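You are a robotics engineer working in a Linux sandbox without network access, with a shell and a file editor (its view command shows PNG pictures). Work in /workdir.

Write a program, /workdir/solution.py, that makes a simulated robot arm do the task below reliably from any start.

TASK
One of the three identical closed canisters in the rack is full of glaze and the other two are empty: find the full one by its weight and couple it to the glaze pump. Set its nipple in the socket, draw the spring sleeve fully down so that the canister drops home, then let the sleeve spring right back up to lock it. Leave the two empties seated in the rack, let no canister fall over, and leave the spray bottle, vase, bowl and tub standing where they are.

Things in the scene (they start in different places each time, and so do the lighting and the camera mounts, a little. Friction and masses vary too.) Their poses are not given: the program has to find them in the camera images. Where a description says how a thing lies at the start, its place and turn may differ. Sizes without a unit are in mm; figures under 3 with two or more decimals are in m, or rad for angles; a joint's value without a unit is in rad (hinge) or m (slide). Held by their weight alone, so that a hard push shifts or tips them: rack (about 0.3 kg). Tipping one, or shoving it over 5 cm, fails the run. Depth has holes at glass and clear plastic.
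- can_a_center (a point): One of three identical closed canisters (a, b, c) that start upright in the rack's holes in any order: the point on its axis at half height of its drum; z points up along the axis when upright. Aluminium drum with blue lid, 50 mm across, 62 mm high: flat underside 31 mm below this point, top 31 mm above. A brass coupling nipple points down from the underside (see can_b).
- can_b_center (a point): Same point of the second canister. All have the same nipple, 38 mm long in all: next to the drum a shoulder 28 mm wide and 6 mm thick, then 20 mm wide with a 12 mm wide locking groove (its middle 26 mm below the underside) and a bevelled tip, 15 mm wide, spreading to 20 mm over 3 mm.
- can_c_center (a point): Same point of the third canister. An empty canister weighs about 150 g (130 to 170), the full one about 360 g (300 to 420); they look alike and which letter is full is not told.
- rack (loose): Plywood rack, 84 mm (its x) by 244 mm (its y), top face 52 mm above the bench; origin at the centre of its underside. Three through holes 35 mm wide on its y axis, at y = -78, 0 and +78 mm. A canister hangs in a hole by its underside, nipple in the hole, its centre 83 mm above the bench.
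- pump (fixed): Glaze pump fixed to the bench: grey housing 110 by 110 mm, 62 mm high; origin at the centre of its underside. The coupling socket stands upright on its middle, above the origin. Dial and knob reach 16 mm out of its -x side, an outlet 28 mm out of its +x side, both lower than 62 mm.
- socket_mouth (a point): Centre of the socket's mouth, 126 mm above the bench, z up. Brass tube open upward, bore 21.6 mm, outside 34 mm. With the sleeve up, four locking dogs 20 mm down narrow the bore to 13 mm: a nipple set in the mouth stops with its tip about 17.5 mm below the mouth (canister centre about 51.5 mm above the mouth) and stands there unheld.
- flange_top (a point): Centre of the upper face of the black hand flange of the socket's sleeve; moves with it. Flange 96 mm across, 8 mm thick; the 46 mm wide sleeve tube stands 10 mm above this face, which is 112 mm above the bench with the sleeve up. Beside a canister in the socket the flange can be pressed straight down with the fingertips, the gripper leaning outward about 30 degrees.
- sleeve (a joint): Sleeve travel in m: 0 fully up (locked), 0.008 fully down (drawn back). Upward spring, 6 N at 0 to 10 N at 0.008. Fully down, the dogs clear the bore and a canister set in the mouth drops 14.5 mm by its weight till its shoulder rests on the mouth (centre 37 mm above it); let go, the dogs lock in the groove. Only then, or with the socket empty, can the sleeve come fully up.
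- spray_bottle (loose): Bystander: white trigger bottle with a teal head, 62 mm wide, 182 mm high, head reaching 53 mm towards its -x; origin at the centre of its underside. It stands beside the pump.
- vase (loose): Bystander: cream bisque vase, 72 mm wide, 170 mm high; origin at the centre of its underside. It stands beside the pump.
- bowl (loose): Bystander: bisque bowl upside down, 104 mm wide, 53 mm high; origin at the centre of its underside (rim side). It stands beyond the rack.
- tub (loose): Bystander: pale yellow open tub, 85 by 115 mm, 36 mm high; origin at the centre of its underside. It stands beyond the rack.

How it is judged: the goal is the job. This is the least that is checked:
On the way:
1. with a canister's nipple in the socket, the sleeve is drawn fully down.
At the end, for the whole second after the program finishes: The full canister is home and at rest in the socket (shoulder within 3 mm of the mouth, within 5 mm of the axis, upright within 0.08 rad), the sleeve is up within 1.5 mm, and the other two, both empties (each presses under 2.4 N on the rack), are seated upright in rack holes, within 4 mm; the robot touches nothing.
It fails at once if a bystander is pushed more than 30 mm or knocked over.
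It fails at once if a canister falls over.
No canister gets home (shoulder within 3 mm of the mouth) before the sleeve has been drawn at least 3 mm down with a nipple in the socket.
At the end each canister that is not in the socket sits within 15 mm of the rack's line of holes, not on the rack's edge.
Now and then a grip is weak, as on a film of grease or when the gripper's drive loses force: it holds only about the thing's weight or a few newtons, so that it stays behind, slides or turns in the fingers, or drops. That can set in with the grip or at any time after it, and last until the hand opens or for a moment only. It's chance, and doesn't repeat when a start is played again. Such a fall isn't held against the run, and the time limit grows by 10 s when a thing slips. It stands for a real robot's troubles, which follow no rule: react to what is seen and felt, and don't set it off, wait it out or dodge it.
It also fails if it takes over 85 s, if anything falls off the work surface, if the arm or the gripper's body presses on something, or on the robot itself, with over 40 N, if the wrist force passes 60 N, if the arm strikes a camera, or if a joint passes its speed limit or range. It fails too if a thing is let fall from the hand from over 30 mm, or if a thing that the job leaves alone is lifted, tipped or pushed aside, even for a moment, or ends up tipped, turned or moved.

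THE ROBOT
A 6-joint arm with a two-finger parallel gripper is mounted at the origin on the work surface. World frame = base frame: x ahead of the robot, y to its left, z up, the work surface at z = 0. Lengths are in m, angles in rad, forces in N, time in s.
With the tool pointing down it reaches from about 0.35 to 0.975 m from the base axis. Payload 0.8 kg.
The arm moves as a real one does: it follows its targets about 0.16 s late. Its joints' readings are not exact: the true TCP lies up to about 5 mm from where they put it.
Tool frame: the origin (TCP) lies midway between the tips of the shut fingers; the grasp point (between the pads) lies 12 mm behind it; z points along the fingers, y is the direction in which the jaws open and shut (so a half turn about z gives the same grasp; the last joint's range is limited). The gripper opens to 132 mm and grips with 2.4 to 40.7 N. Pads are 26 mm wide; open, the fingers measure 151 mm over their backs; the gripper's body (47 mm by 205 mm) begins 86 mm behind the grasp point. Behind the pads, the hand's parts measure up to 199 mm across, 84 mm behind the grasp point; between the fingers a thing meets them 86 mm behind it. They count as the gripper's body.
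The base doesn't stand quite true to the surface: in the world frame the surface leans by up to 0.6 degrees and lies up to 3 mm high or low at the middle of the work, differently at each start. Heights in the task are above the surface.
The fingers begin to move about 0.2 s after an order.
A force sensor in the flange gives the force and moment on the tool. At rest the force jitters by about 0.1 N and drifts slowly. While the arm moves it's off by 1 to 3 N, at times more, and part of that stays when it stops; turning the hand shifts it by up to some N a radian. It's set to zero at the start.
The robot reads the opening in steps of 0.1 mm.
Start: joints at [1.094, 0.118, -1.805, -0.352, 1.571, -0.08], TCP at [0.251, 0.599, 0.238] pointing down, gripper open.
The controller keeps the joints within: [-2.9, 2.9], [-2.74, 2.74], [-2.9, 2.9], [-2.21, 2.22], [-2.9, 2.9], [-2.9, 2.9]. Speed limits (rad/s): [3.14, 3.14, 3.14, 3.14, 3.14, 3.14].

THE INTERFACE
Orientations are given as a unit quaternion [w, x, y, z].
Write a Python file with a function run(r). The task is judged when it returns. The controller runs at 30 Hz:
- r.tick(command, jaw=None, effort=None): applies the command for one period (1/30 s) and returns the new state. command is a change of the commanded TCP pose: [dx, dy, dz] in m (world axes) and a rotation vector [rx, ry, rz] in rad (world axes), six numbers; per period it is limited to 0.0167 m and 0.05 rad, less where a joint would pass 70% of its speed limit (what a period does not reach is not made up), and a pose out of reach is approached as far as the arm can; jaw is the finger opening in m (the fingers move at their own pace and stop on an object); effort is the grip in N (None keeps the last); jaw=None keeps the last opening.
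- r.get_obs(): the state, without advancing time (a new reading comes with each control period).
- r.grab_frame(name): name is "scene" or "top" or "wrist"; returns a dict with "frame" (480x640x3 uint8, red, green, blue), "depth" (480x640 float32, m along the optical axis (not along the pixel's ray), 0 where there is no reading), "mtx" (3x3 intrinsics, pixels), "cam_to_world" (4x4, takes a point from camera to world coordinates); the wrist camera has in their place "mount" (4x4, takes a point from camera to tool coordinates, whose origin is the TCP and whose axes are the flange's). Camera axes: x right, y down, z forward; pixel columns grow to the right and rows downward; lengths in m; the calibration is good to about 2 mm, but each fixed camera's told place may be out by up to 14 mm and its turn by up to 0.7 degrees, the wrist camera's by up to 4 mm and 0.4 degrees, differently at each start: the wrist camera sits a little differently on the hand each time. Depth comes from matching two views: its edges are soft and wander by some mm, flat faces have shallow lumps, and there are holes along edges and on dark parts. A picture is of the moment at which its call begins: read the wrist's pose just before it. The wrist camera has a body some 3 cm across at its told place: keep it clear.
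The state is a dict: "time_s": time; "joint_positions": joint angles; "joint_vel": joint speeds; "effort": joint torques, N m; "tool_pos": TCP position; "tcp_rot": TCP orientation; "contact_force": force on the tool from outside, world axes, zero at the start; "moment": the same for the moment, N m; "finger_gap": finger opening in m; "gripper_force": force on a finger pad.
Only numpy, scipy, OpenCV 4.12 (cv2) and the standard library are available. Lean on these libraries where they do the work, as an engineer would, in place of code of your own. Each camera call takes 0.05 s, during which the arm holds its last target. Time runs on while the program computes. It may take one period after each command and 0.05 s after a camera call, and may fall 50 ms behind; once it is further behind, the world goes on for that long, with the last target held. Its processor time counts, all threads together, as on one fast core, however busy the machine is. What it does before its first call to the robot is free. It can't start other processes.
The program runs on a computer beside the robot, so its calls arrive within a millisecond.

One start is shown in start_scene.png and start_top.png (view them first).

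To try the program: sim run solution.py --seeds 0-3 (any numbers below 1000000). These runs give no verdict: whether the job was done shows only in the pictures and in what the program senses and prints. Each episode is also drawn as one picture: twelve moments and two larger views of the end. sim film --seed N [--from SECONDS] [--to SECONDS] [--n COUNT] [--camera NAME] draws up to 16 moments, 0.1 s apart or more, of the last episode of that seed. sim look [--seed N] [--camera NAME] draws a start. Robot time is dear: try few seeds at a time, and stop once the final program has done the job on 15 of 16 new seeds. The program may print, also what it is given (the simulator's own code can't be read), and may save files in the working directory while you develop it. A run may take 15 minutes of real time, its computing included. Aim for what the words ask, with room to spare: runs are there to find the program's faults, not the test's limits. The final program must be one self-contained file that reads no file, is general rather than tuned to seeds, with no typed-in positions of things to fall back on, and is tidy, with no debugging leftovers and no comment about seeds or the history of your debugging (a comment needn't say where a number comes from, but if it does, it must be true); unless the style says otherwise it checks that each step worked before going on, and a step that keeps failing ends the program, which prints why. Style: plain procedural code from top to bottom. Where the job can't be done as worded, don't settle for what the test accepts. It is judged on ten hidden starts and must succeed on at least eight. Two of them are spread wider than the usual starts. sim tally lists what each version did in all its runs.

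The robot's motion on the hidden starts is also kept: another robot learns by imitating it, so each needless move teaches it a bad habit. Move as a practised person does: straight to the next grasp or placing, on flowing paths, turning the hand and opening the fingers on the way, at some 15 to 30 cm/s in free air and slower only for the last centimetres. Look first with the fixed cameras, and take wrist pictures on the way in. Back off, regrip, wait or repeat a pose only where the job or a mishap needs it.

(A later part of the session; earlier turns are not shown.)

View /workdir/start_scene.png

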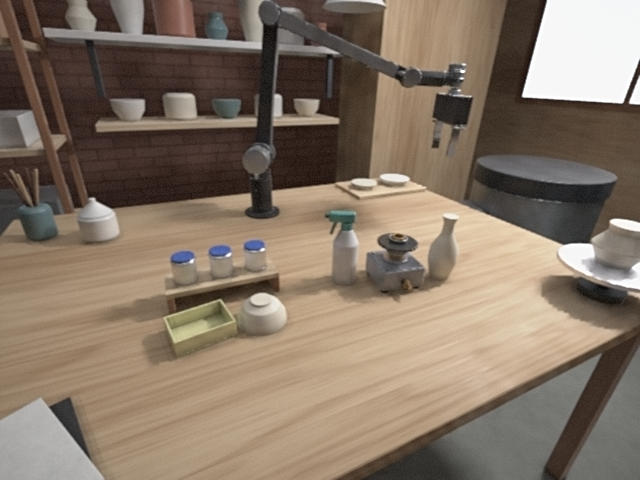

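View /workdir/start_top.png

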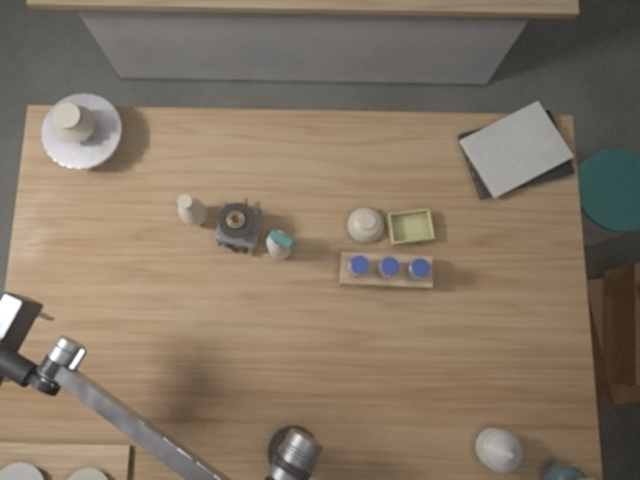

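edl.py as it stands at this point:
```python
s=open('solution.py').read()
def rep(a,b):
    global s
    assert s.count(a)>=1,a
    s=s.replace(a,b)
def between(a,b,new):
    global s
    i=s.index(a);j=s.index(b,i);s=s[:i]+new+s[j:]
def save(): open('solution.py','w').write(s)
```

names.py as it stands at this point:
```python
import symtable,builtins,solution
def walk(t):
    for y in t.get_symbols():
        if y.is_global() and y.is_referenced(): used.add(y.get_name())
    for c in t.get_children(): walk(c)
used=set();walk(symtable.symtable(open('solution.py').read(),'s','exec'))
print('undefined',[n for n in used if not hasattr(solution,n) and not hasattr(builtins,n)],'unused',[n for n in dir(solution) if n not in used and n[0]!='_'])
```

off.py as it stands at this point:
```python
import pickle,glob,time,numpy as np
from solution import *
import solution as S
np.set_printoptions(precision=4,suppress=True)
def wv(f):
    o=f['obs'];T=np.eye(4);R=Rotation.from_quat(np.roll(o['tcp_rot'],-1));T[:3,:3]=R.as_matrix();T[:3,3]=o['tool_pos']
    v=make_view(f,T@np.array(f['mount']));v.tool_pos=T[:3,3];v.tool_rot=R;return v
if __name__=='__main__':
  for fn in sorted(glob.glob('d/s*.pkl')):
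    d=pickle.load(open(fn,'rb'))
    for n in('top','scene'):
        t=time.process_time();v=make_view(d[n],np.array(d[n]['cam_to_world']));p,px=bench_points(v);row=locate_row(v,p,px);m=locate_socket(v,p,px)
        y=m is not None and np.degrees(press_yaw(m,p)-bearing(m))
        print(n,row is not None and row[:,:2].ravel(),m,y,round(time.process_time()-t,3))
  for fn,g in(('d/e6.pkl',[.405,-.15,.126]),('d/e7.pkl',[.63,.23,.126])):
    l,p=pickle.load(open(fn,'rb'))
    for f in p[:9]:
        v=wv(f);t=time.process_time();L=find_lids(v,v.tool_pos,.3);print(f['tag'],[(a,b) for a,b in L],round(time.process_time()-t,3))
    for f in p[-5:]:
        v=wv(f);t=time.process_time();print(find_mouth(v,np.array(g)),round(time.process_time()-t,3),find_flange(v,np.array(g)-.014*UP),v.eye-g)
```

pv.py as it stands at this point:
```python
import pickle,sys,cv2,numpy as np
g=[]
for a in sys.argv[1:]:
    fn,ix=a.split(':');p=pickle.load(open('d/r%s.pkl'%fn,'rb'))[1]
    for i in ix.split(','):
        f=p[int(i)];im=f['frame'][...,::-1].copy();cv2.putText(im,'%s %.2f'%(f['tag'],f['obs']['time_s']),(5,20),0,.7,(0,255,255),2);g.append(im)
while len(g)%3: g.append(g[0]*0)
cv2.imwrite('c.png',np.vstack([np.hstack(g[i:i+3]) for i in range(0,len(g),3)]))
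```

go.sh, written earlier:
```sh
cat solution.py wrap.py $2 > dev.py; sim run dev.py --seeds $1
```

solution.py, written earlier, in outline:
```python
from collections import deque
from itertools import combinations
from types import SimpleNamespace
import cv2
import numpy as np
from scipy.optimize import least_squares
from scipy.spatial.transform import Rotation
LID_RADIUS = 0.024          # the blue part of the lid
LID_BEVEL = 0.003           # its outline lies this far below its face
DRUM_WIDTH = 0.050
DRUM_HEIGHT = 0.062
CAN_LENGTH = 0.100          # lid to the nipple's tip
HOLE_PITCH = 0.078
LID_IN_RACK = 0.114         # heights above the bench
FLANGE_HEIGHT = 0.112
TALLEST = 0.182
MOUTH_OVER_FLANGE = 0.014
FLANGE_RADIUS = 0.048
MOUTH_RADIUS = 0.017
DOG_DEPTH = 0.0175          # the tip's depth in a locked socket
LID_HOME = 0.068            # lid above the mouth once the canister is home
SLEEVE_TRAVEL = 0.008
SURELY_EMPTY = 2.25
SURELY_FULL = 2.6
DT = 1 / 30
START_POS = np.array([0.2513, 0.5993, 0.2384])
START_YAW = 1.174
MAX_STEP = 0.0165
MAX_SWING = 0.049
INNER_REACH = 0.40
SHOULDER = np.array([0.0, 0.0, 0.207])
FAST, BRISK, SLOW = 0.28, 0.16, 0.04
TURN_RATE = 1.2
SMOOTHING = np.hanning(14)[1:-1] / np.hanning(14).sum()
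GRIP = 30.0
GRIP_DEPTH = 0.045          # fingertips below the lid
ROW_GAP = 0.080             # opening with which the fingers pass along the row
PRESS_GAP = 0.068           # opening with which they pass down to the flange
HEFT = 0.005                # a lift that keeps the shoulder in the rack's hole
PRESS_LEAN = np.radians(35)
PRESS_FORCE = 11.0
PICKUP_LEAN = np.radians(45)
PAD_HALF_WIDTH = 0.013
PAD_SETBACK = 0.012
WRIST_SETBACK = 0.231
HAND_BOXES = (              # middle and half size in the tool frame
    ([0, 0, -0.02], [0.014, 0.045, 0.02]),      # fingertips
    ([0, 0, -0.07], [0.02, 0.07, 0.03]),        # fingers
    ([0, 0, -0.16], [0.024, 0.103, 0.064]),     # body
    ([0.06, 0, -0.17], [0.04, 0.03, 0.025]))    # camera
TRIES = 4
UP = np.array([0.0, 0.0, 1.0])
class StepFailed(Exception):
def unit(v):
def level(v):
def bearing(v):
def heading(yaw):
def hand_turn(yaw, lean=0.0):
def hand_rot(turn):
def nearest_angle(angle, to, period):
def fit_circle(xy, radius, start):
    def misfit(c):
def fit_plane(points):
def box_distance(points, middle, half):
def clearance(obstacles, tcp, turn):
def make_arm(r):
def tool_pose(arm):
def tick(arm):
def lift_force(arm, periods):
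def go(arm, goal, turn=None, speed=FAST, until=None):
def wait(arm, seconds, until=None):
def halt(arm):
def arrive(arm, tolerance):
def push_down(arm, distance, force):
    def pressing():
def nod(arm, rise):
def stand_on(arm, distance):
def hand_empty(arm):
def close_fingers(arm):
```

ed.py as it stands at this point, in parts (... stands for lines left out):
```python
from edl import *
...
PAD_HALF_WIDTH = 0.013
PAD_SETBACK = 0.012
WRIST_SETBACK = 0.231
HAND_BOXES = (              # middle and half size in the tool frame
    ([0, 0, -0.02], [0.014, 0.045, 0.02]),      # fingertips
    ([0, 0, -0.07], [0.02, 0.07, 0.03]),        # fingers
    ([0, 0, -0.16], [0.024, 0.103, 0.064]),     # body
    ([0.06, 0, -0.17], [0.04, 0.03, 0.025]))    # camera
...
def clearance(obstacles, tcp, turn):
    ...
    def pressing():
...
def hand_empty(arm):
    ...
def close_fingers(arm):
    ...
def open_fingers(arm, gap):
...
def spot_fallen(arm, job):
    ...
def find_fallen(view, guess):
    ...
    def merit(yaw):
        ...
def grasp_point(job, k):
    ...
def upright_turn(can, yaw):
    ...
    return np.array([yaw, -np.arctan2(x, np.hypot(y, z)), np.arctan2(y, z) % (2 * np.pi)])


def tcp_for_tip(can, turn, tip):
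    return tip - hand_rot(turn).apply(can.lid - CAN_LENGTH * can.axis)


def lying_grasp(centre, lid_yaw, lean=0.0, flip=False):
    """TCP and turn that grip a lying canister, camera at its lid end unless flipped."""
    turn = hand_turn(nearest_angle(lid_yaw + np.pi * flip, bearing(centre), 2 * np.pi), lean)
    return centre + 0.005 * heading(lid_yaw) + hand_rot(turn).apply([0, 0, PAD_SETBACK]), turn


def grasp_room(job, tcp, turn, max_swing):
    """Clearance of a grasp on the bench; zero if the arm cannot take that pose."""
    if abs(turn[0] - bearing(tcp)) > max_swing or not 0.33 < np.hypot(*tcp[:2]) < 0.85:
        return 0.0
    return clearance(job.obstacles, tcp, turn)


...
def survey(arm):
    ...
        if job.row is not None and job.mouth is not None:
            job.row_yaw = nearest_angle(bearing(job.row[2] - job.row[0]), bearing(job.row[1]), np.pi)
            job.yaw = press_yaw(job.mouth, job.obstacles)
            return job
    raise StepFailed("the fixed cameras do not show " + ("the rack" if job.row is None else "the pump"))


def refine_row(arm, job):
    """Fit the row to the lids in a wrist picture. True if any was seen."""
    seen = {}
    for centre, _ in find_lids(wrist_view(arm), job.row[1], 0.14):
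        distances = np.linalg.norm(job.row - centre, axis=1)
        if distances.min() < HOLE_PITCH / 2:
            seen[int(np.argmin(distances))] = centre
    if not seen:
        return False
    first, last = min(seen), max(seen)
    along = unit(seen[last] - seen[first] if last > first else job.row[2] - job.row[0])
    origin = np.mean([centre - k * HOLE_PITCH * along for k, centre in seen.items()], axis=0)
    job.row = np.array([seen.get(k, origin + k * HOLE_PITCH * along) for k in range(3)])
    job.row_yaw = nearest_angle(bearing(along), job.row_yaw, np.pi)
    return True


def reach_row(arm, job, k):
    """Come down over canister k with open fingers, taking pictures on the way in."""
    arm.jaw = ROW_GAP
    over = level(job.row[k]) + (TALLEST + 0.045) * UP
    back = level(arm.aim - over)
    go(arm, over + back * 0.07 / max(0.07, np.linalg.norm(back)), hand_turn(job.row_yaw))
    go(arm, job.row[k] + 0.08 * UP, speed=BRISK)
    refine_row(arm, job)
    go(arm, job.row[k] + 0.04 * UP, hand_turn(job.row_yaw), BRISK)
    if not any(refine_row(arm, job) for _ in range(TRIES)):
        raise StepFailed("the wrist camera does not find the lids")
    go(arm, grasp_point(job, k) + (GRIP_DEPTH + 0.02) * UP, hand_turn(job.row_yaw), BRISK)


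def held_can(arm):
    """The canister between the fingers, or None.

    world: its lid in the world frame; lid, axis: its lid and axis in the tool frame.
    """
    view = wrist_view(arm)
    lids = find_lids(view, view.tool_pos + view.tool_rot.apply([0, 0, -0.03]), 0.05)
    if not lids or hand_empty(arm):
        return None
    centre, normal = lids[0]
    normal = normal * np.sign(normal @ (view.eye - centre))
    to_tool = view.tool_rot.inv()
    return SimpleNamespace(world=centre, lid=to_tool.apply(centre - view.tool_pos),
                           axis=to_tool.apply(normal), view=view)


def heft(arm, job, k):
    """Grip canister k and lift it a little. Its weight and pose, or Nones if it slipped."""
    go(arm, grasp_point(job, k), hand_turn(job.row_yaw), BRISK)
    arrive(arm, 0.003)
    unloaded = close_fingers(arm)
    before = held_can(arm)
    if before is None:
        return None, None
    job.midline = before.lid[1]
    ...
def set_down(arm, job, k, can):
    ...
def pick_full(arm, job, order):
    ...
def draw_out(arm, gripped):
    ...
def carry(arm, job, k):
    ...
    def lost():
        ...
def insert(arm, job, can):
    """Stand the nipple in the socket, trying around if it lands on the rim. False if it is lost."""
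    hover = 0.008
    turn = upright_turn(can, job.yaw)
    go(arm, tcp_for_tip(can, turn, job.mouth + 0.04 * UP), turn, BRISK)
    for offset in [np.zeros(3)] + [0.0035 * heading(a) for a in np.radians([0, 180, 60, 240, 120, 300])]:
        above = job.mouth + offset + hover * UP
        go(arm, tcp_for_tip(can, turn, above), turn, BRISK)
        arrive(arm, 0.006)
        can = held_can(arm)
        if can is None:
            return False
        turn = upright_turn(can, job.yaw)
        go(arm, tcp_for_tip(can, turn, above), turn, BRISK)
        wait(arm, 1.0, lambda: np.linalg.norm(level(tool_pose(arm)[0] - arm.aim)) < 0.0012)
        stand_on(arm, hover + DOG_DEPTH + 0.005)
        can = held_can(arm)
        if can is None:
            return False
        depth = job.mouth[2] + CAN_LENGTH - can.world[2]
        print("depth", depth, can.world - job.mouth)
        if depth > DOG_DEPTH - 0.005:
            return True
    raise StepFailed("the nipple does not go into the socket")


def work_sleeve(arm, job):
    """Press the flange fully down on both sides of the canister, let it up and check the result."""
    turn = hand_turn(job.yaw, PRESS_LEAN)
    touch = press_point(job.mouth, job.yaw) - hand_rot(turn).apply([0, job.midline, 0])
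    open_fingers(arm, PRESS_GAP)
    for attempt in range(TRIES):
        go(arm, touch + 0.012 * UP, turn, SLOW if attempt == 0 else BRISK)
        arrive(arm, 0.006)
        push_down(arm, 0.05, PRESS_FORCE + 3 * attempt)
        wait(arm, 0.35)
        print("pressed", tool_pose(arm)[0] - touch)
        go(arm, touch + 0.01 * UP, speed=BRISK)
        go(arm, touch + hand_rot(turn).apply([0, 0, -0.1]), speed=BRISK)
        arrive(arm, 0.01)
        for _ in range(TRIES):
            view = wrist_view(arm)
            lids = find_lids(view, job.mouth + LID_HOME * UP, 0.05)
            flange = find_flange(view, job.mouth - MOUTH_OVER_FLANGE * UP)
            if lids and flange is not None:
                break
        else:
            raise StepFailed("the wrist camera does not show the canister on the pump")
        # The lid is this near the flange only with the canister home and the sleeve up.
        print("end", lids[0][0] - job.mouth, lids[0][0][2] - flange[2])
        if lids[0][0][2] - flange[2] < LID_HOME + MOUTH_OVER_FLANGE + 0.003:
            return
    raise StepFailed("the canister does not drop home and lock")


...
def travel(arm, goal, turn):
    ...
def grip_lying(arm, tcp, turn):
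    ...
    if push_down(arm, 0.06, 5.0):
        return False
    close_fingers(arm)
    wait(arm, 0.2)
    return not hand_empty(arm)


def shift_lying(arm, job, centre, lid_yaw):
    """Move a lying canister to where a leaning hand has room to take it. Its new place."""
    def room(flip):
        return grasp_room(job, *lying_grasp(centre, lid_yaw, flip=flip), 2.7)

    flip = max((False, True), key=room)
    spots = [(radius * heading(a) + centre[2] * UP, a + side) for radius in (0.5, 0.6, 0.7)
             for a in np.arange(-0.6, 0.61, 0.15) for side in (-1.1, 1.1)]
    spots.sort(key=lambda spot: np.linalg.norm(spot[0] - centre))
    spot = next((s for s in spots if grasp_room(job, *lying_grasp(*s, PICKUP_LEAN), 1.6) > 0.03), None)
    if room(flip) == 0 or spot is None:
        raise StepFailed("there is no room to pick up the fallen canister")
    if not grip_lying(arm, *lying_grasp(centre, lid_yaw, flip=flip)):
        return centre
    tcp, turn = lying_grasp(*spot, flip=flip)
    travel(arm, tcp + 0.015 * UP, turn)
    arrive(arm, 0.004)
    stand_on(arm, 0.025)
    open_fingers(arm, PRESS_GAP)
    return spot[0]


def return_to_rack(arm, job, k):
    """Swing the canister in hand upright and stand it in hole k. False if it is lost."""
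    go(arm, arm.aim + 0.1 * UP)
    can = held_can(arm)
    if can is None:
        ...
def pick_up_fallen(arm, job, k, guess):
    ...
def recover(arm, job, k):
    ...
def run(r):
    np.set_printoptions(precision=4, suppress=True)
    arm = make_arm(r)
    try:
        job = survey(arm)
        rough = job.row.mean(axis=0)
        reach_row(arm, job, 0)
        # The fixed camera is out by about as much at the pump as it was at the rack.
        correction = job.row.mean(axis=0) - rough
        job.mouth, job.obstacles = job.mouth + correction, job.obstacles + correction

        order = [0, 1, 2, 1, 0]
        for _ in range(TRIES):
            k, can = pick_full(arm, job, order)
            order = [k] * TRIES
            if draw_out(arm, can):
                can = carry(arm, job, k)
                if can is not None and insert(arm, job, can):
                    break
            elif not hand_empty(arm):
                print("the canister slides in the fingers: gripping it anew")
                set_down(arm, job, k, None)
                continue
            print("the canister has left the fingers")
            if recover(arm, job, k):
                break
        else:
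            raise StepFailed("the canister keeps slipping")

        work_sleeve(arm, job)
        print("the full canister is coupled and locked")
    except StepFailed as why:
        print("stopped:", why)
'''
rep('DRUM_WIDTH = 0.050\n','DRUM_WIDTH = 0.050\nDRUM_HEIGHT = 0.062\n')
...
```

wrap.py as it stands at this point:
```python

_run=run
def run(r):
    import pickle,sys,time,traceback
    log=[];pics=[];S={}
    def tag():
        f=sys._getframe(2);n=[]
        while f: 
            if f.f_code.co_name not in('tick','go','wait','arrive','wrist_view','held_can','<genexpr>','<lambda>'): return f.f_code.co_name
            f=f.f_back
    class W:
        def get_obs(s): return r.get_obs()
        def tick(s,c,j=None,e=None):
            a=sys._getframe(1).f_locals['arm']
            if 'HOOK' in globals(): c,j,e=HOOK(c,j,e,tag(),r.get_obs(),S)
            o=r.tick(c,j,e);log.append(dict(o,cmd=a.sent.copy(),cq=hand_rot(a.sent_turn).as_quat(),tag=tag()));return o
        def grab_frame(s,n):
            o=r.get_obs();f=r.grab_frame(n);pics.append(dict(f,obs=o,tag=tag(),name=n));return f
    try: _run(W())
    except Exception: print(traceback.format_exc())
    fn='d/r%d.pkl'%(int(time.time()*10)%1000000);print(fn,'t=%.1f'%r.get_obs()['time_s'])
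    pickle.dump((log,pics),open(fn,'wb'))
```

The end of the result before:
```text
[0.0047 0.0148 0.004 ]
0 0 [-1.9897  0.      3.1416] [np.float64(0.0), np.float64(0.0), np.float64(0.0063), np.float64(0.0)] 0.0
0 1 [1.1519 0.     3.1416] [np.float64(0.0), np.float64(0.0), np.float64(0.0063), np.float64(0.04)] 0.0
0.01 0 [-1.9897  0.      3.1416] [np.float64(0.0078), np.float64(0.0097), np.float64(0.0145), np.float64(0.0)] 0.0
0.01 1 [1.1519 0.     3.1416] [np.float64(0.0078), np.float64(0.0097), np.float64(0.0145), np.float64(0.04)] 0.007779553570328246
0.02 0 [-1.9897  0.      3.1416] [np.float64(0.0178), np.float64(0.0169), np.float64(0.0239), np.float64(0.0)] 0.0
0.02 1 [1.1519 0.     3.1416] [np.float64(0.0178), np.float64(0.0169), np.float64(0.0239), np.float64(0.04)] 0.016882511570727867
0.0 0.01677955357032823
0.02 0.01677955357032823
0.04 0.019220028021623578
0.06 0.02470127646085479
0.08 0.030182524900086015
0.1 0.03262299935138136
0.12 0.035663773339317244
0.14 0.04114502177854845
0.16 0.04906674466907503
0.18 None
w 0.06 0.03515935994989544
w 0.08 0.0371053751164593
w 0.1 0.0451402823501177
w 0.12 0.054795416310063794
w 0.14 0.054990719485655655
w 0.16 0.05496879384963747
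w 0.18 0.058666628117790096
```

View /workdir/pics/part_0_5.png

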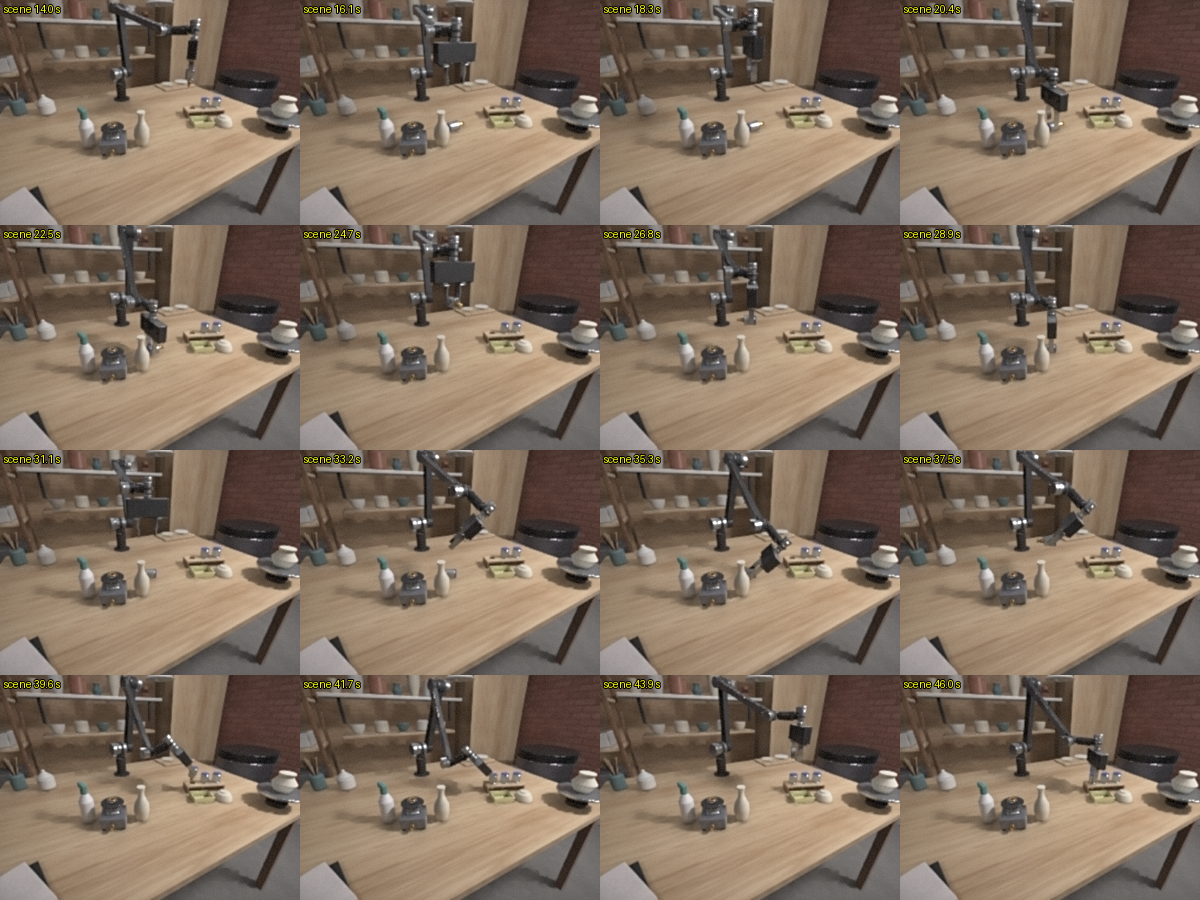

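```bash
cd /workdir; cat > ed.py <<'E'
from edl import *
import edl,re
between('def lying_grasp','def grasp_room','''def lying_grasp(centre, lid_yaw, lean=0.0, flip=False, along=0.005):
    """TCP and turn that grip a lying canister, camera at its lid end unless flipped."""
    turn = hand_turn(nearest_angle(lid_yaw + np.pi * flip, bearing(centre), 2 * np.pi), lean)
    return centre + along * heading(lid_yaw) + hand_rot(turn).apply([0, 0, PAD_SETBACK]), turn


''')
between('def shift_lying','    travel(arm, tcp + 0.015','''def shift_lying(arm, job, centre, lid_yaw):
    """Move a lying canister to where a leaning hand has room to take it. Its new place."""
    def room(hold):
        return grasp_room(job, *lying_grasp(centre, lid_yaw, **hold), 2.7)

    def detour(spot):
        swing = lying_grasp(*spot, **hold)[1][0] - turn[0]
        return np.linalg.norm(spot[0] - centre) + 0.1 * abs(swing)

    hold = max((dict(flip=flip, along=along) for along in (0, -0.018, 0.018) for flip in (False, True)),
               key=room)
    tcp, turn = lying_grasp(centre, lid_yaw, **hold)
    spots = sorted(((radius * heading(a) + centre[2] * UP, a + side) for radius in (0.5, 0.6, 0.7)
                    for a in np.arange(-0.6, 0.61, 0.15) for side in (-1.1, 1.1)), key=detour)
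    spot = next((s for s in spots if grasp_room(job, *lying_grasp(*s, PICKUP_LEAN), 1.6) > 0.03
                 and grasp_room(job, *lying_grasp(*s, **hold), 2.7) > 0.03), None)
    if room(hold) == 0 or spot is None:
        raise StepFailed("there is no room to pick up the fallen canister")
    if not grip_lying(arm, tcp, turn):
        return centre
    tcp, turn = lying_grasp(*spot, **hold)
''')
between('def held_can','def heft','''def held_can(arm):
    """The canister between the fingers, or None if the hand is empty.

    world: its lid in the world frame; lid, axis: its lid and axis in the tool frame.
    """
    for _ in range(2 * TRIES):
        if hand_empty(arm):
            return None
        view = wrist_view(arm)
        lids = find_lids(view, view.tool_pos + view.tool_rot.apply([0, 0, -0.03]), 0.05)
        if lids:
            centre, normal = lids[0]
            normal = normal * np.sign(normal @ (view.eye - centre))
            to_tool = view.tool_rot.inv()
            return SimpleNamespace(world=centre, lid=to_tool.apply(centre - view.tool_pos),
                                   axis=to_tool.apply(normal), view=view)
    raise StepFailed("the wrist camera does not show the lid of the canister in hand")


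''')
edl.s=re.sub(r' *print\("(reseat|mouth|depth|pressed|end|fallen)".*\n','',edl.s)
rep('    np.set_printoptions(precision=4, suppress=True)\n','')
rep('''        depth = job.mouth[2] + CAN_LENGTH - can.world[2]
        if depth > DOG_DEPTH - 0.005:
            return True
''','''        depth = job.mouth[2] + CAN_LENGTH - can.world[2]
        if depth > DOG_DEPTH - 0.005:
            return True
        print("the nipple stands on the rim: trying beside it")
''')
rep('''MOUTH_OVER_FLANGE + 0.003:
            return
''','''MOUTH_OVER_FLANGE + 0.003:
            return
        print("the canister has not dropped home: pressing again")
''')
save()
E
python3 ed.py; python3 names.py
python3 - <<'E'
s=open('wrap.py').read()
s=s.replace("    fn='d/r%d.pkl'%(int(time.time()*10)%1000000)","""    for i in range(10): r.tick([0]*6)
    for n in('top','scene'): pics.append(dict(r.grab_frame(n),obs=r.get_obs(),tag='final',name=n))
    fn='d/r%d.pkl'%(int(time.time()*1000)%100000000)""")
open('wrap.py','w').write(s)
E
cat > ev.py <<'E'
from off import *
import sys,solution as S
tiles=[]
for fn in sys.argv[1:]:
    l,p=pickle.load(open(fn,'rb'));cov=[];fc=S.fit_circle
    def spy(xy,r,s):
        o=fc(xy,r,s);cov.append((r,o[1]));return o
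    S.fit_circle=spy
    v=make_view(p[0],np.array(p[0]['cam_to_world']));P,px=bench_points(v);g=locate_socket(v,P,px)
    H=[];ms=[];seat=[];out=''
    for f in p:
        if f['name']!='wrist' or f['tag']=='refine_row': continue
        v=wv(f);cov.clear()
        if f['tag']=='work_sleeve':
            L=find_lids(v,m+.068*UP,.05);fl=find_flange(v,m-.014*UP);out+=' END lid-fl %s tilt %.1f cov %s'%(((L[0][0]-fl)*1e3).round(1),np.degrees(np.arccos(L[0][1][2])),[c[1] for c in cov]);continue
        L=find_lids(v,v.tool_pos+v.tool_rot.apply([0,0,-.03]),.05)
        if not L: continue
        H.append(cov[-1][1])
        if f['tag']=='heft': last=L[0][0] if not seat or seat[-1] else last;seat.append(not seat or not seat[-1]) if 0 else 0
        if f['tag']=='set_down': out+=' set'+str(((L[0][0]-first)*1e3).round(1))
        if f['tag']=='heft':
            nh=locals().get('nh',0)+1
            if nh%2: first=L[0][0]
        if f['tag']=='carry':
            mm=find_mouth(v,g);ms.append(mm is not None)
            if mm is not None: m=mm
        if f['tag']=='insert': tip=L[0][0]-.094*L[0][1];out+=' tip'+str((v.tool_rot.inv().apply(tip-m)[:2]*1e3).round(1))
    S.fit_circle=fc;nh=0
    w=[x for x in l if x['tag'] in('work_sleeve','push_down') and x['finger_gap']>.06]
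    print(fn,'r=%.2f'%np.hypot(*m[:2]),'mincov',min(H),ms,out)
    a=p[0]['frame'].astype(int);b=p[-2]['frame'].astype(int)
    tiles.append(np.hstack([b[110:400,90:560,::-1],np.clip(128+2*(b-a),0,255)[110:400,90:560,::-1]]).astype('u1'))
if len(tiles)%2: tiles.append(tiles[0]*0)
cv2.imwrite('a.png',np.vstack([np.hstack(tiles[i:i+2]) for i in range(0,len(tiles),2)]))
E
sh go.sh 3 hook.py; sh go.sh 10-17 | tee o.txt | grep -v drawn; python3 ev.py $(grep -o 'd/r[0-9]*.pkl' o.txt)
```

View /workdir/a.png

```text
undefined [] unused ['run']
seed 3: ran (29.98 s, 0.38 s of it while the program computed)
  peaks (forces smoothed over 0.04 s; joint_speed as a share of its limit): {'wrist_N': 7.24, 'joint_speed': 0.39}
  printed:
    canister 1: 3.8 N
    the canister has left the fingers
    stopped: the wrist camera does not show the lid of the canister in hand
    d/r16305216.pkl t=28.6
seed 3 drawn, picture: /workdir/pics/film_22_3.png
1 run
seed 10: ran (20.77 s, 0.08 s of it while the program computed)
  peaks (forces smoothed over 0.04 s; joint_speed as a share of its limit): {'wrist_N': 23.69, 'joint_speed': 0.24}
  printed:
    canister 1: 1.7 N
    canister 2: 3.5 N
    the full canister is coupled and locked
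    d/r16373553.pkl t=19.4
seed 11: ran (20.85 s)
  peaks (forces smoothed over 0.04 s; joint_speed as a share of its limit): {'wrist_N': 33.51, 'joint_speed': 0.36}
  printed:
    canister 1: 1.9 N
    canister 2: 3.2 N
    the full canister is coupled and locked
    d/r16377902.pkl t=19.6
seed 12: ran (16.18 s, 0.05 s of it while the program computed)
  peaks (forces smoothed over 0.04 s; joint_speed as a share of its limit): {'wrist_N': 22.66, 'joint_speed': 0.31}
  printed:
    canister 1: 4.1 N
    the full canister is coupled and locked
    d/r16362939.pkl t=14.9
seed 13: ran (16.17 s)
  peaks (forces smoothed over 0.04 s; joint_speed as a share of its limit): {'wrist_N': 25.04, 'joint_speed': 0.25}
  printed:
    canister 1: 4.5 N
    the full canister is coupled and locked
    d/r16362053.pkl t=14.9
seed 14: ran (18.24 s, 0.06 s of it while the program computed)
  peaks (forces smoothed over 0.04 s; joint_speed as a share of its limit): {'wrist_N': 30.54, 'joint_speed': 0.39}
  printed:
    canister 1: 1.7 N
    canister 2: 3.6 N
    the full canister is coupled and locked
    d/r16419071.pkl t=16.9
seed 15: ran (25.42 s, 0.05 s of it while the program computed)
  peaks (forces smoothed over 0.04 s; joint_speed as a share of its limit): {'wrist_N': 24.91, 'joint_speed': 0.45}
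  printed:
    canister 1: 1.9 N
    canister 2: 1.6 N
    canister 3: 4.1 N
    the full canister is coupled and locked
    d/r16450727.pkl t=24.1
seed 16: ran (22.98 s, 0.05 s of it while the program computed)
  peaks (forces smoothed over 0.04 s; joint_speed as a share of its limit): {'wrist_N': 22.21, 'joint_speed': 0.33}
  printed:
    canister 1: 2.0 N
    canister 2: 1.4 N
    canister 3: 3.9 N
    the full canister is coupled and locked
    d/r16444250.pkl t=21.6
seed 17: ran (16.57 s)
  peaks (forces smoothed over 0.04 s; joint_speed as a share of its limit): {'wrist_N': 27.84, 'joint_speed': 0.23}
  printed:
    canister 1: 3.6 N
    the full canister is coupled and locked
    d/r16427290.pkl t=15.3
8 run
d/r16373553.pkl r=0.67 mincov 1.0 [True, True]  set[-2.8  0.4  0.2] tip[0.2 0.1] tip[0.4 0.7] END lid-fl [-3.1  1.9 82.3] tilt 2.0 cov [1.0, 0.6875]
d/r16377902.pkl r=0.55 mincov 1.0 [True, True]  set[ 1.3 -0.4  0. ] tip[ 1.8 -0.8] tip[-1.1  0.8] END lid-fl [-1.3  2.2 82.3] tilt 0.4 cov [0.6875, 0.625]
d/r16362939.pkl r=0.54 mincov 0.1875 [True, True]  tip[ 2.1 -0.5] tip[0.7 0.8] END lid-fl [-3.   1.9 82.1] tilt 1.9 cov [0.9375, 0.75]
d/r16362053.pkl r=0.44 mincov 0.125 [True, True]  tip[-0.8  3.2] tip[0.5 1.1] END lid-fl [-4.7  0.5 81.3] tilt 0.7 cov [0.875, 0.625]
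d/r16419071.pkl r=0.47 mincov 1.0 [True, True]  set[-1.5  0.5  0.2] tip[-0.5  3. ] tip[-0.   1.5] END lid-fl [-5.2 -3.  81.8] tilt 1.3 cov [1.0, 0.5625]
d/r16450727.pkl r=0.64 mincov 0.1875 [True, True]  set[-2.8  1.3  0.2] set[1.2 1.  0.1] tip[-0.3  0.1] tip[-0.4  1.4] END lid-fl [-3.8  2.1 82.4] tilt 1.8 cov [0.875, 0.6875]
d/r16444250.pkl r=0.58 mincov 1.0 [True, True]  set[ 1.1 -0.   0.1] set[-0.4 -0.8  0.1] tip[1.9 2.3] tip[0.3 1.1] END lid-fl [-4.2  1.7 82.7] tilt 1.9 cov [0.875, 0.8125]
d/r16427290.pkl r=0.47 mincov 0.125 [True, True]  tip[ 2.  -1.3] tip[-0.3  0.2] END lid-fl [-4.1  1.  82. ] tilt 1.2 cov [1.0, 0.5625]
```

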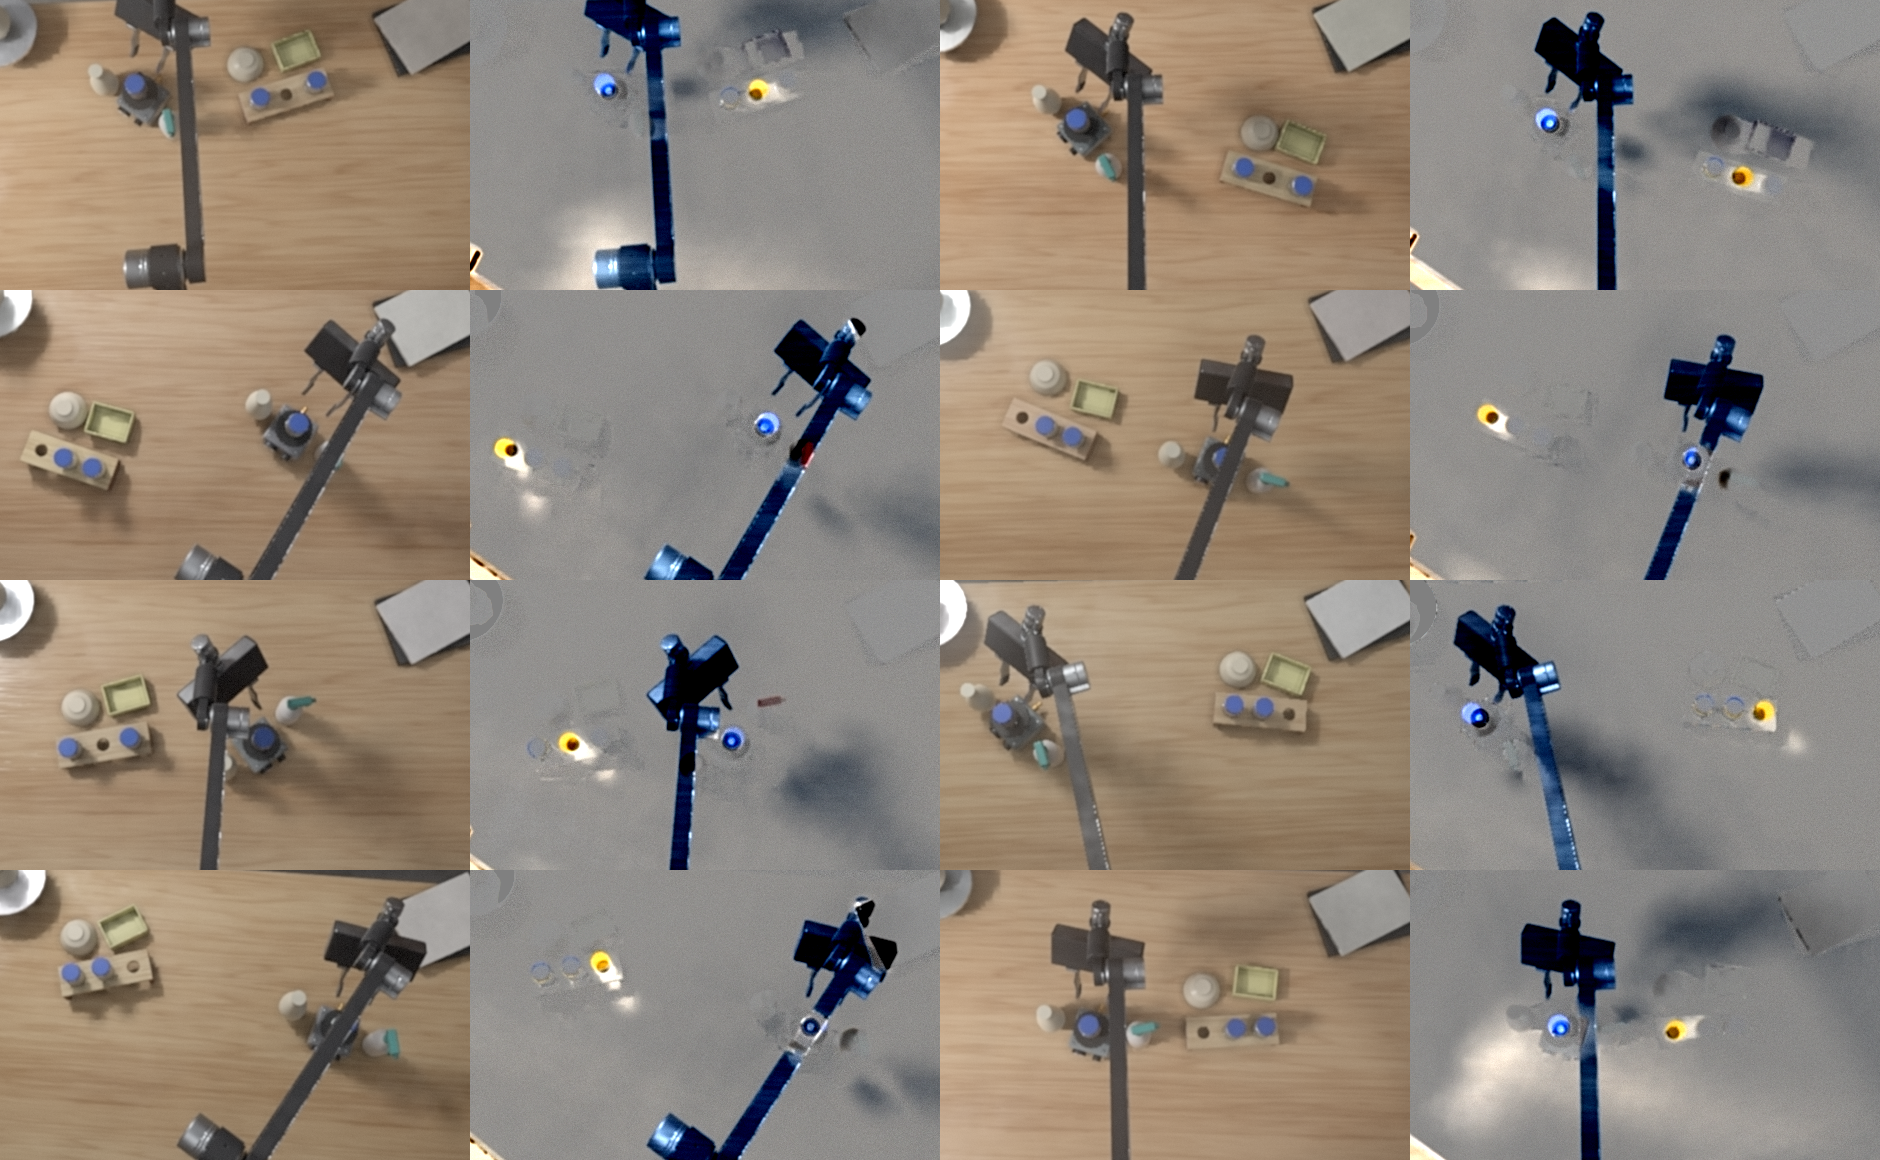

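```bash
cd /workdir; python3 - <<'E'
from off import *
import solution as S,re
l,p=pickle.load(open('d/r16305216.pkl','rb'))
print([(i,f['tag'],round(f['obs']['time_s'],1),f['obs']['finger_gap']) for i,f in enumerate(p)])
for fn in re.findall(r'd/r\d+.pkl',open('o.txt').read()):
    l,p=pickle.load(open(fn,'rb'))
    v=make_view(p[0],np.array(p[0]['cam_to_world']));P,px=bench_points(v);job=SimpleNamespace(row=locate_row(v,P,px),row_yaw=0);r0=job.row.copy()
    out=[];cv=[]
    for f in p:
        if f['tag']=='refine_row':
            S.wrist_view=lambda a:wv(f);out.append((S.refine_row(None,job),len(find_lids(wv(f),job.row[1],.14))))
        elif f['tag'] in('heft','set_down'):
            v=wv(f);L=find_lids(v,v.tool_pos+v.tool_rot.apply([0,0,-.03]),.05)[0][0];d=job.row-L;k=np.argmin(np.linalg.norm(d,axis=1));out.append(f['tag'][0]+str((-d[k]*1e3).round(1)))
    print(fn,((job.row-r0)[0]*1e3).round(),*out)
E
python3 pv.py 16305216:-12,-11,-10,-9,-3,-2
```

View /workdir/c.png

```text
[(0, 'fixed_view', 0.0, 0.132275), (1, 'fixed_view', 0.1, 0.132275), (2, 'refine_row', 2.1, 0.07993700000000001), (3, 'refine_row', 2.5, 0.07993700000000001), (4, 'heft', 3.9, 0.048763), (5, 'heft', 5.3, 0.048763), (6, 'draw_out', 5.7, 0.048763), (7, 'recover', 8.2, 0.07993700000000001), (8, 'fixed_view', 8.3, 0.07993700000000001), (9, 'fixed_view', 8.3, 0.07993700000000001), (10, 'pick_up_fallen', 9.1, 0.07993700000000001), (11, 'pick_up_fallen', 21.5, 0.07993700000000001), (12, 'return_to_rack', 27.6, 0.050193), (13, 'return_to_rack', 27.6, 0.050193), (14, 'return_to_rack', 27.7, 0.050193), (15, 'return_to_rack', 27.8, 0.050193), (16, 'return_to_rack', 27.9, 0.050193), (17, 'return_to_rack', 28.0, 0.050193), (18, 'return_to_rack', 28.1, 0.050193), (19, 'return_to_rack', 28.1, 0.050193), (20, 'final', 28.6, 0.050193), (21, 'final', 28.6, 0.050193)]
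d/r16373553.pkl [12.  0.  2.] (True, 2) (True, 2) h[ 1.8  0.  -0. ] h[-0.3  0.4  4. ] s[-1.   0.4  0.2] h[-1.4 -0.6  0.1] h[0.4 0.2 4.9]
d/r16377902.pkl [19.  4. -1.] (True, 2) (True, 3) h[-1.3  0.6  0.3] h[ 0.3 -0.   4.7] s[-0.   0.2  0.3] h[-0.5 -0.2  0.6] h[0.8 0.1 5.3]
d/r16362939.pkl [-4. -8.  4.] (True, 3) (True, 2) h[-0.  -0.5  0.4] h[-1.  -0.7  3.4]
d/r16362053.pkl [-11.  -6.   9.] (True, 3) (True, 2) h[ 0.3 -0.9 -1.1] h[-2.9  2.1  1.9]
d/r16419071.pkl [  6. -11.   3.] (True, 2) (True, 2) h[ 0.8 -0.6 -0.1] h[0.2 0.  4.3] s[-0.7 -0.   0.1] h[ 0.3 -0.6  0.3] h[-1.1 -0.3  3.3]
d/r16450727.pkl [ 7. -2.  3.] (True, 2) (True, 3) h[ 2.2 -0.4 -0.4] h[-0.1  0.6  3.7] s[-0.7  0.9 -0.1] h[-1.  -1.   0.4] h[1.1 1.2 5.2] s[0.2 0.  0.5] h[ 0.  -1.7  1.2] h[ 1.5 -0.4  7.1]
d/r16444250.pkl [13. 10.  5.] (True, 3) (True, 3) h[-0.5 -0.6  0.7] h[ 0.2 -0.5  4.9] s[ 0.6 -0.6  0.8] h[-0.1  0.5  0.8] h[-0.2 -0.1  4.9] s[-0.5 -0.3  0.9] h[-0.3  0.6  0.6] h[-0.8 -1.2  3.6]
d/r16427290.pkl [ 21. -10.   6.] (True, 2) (True, 2) h[ 0.2 -0.2 -0.2] h[-0.5  1.5  3.1]
```

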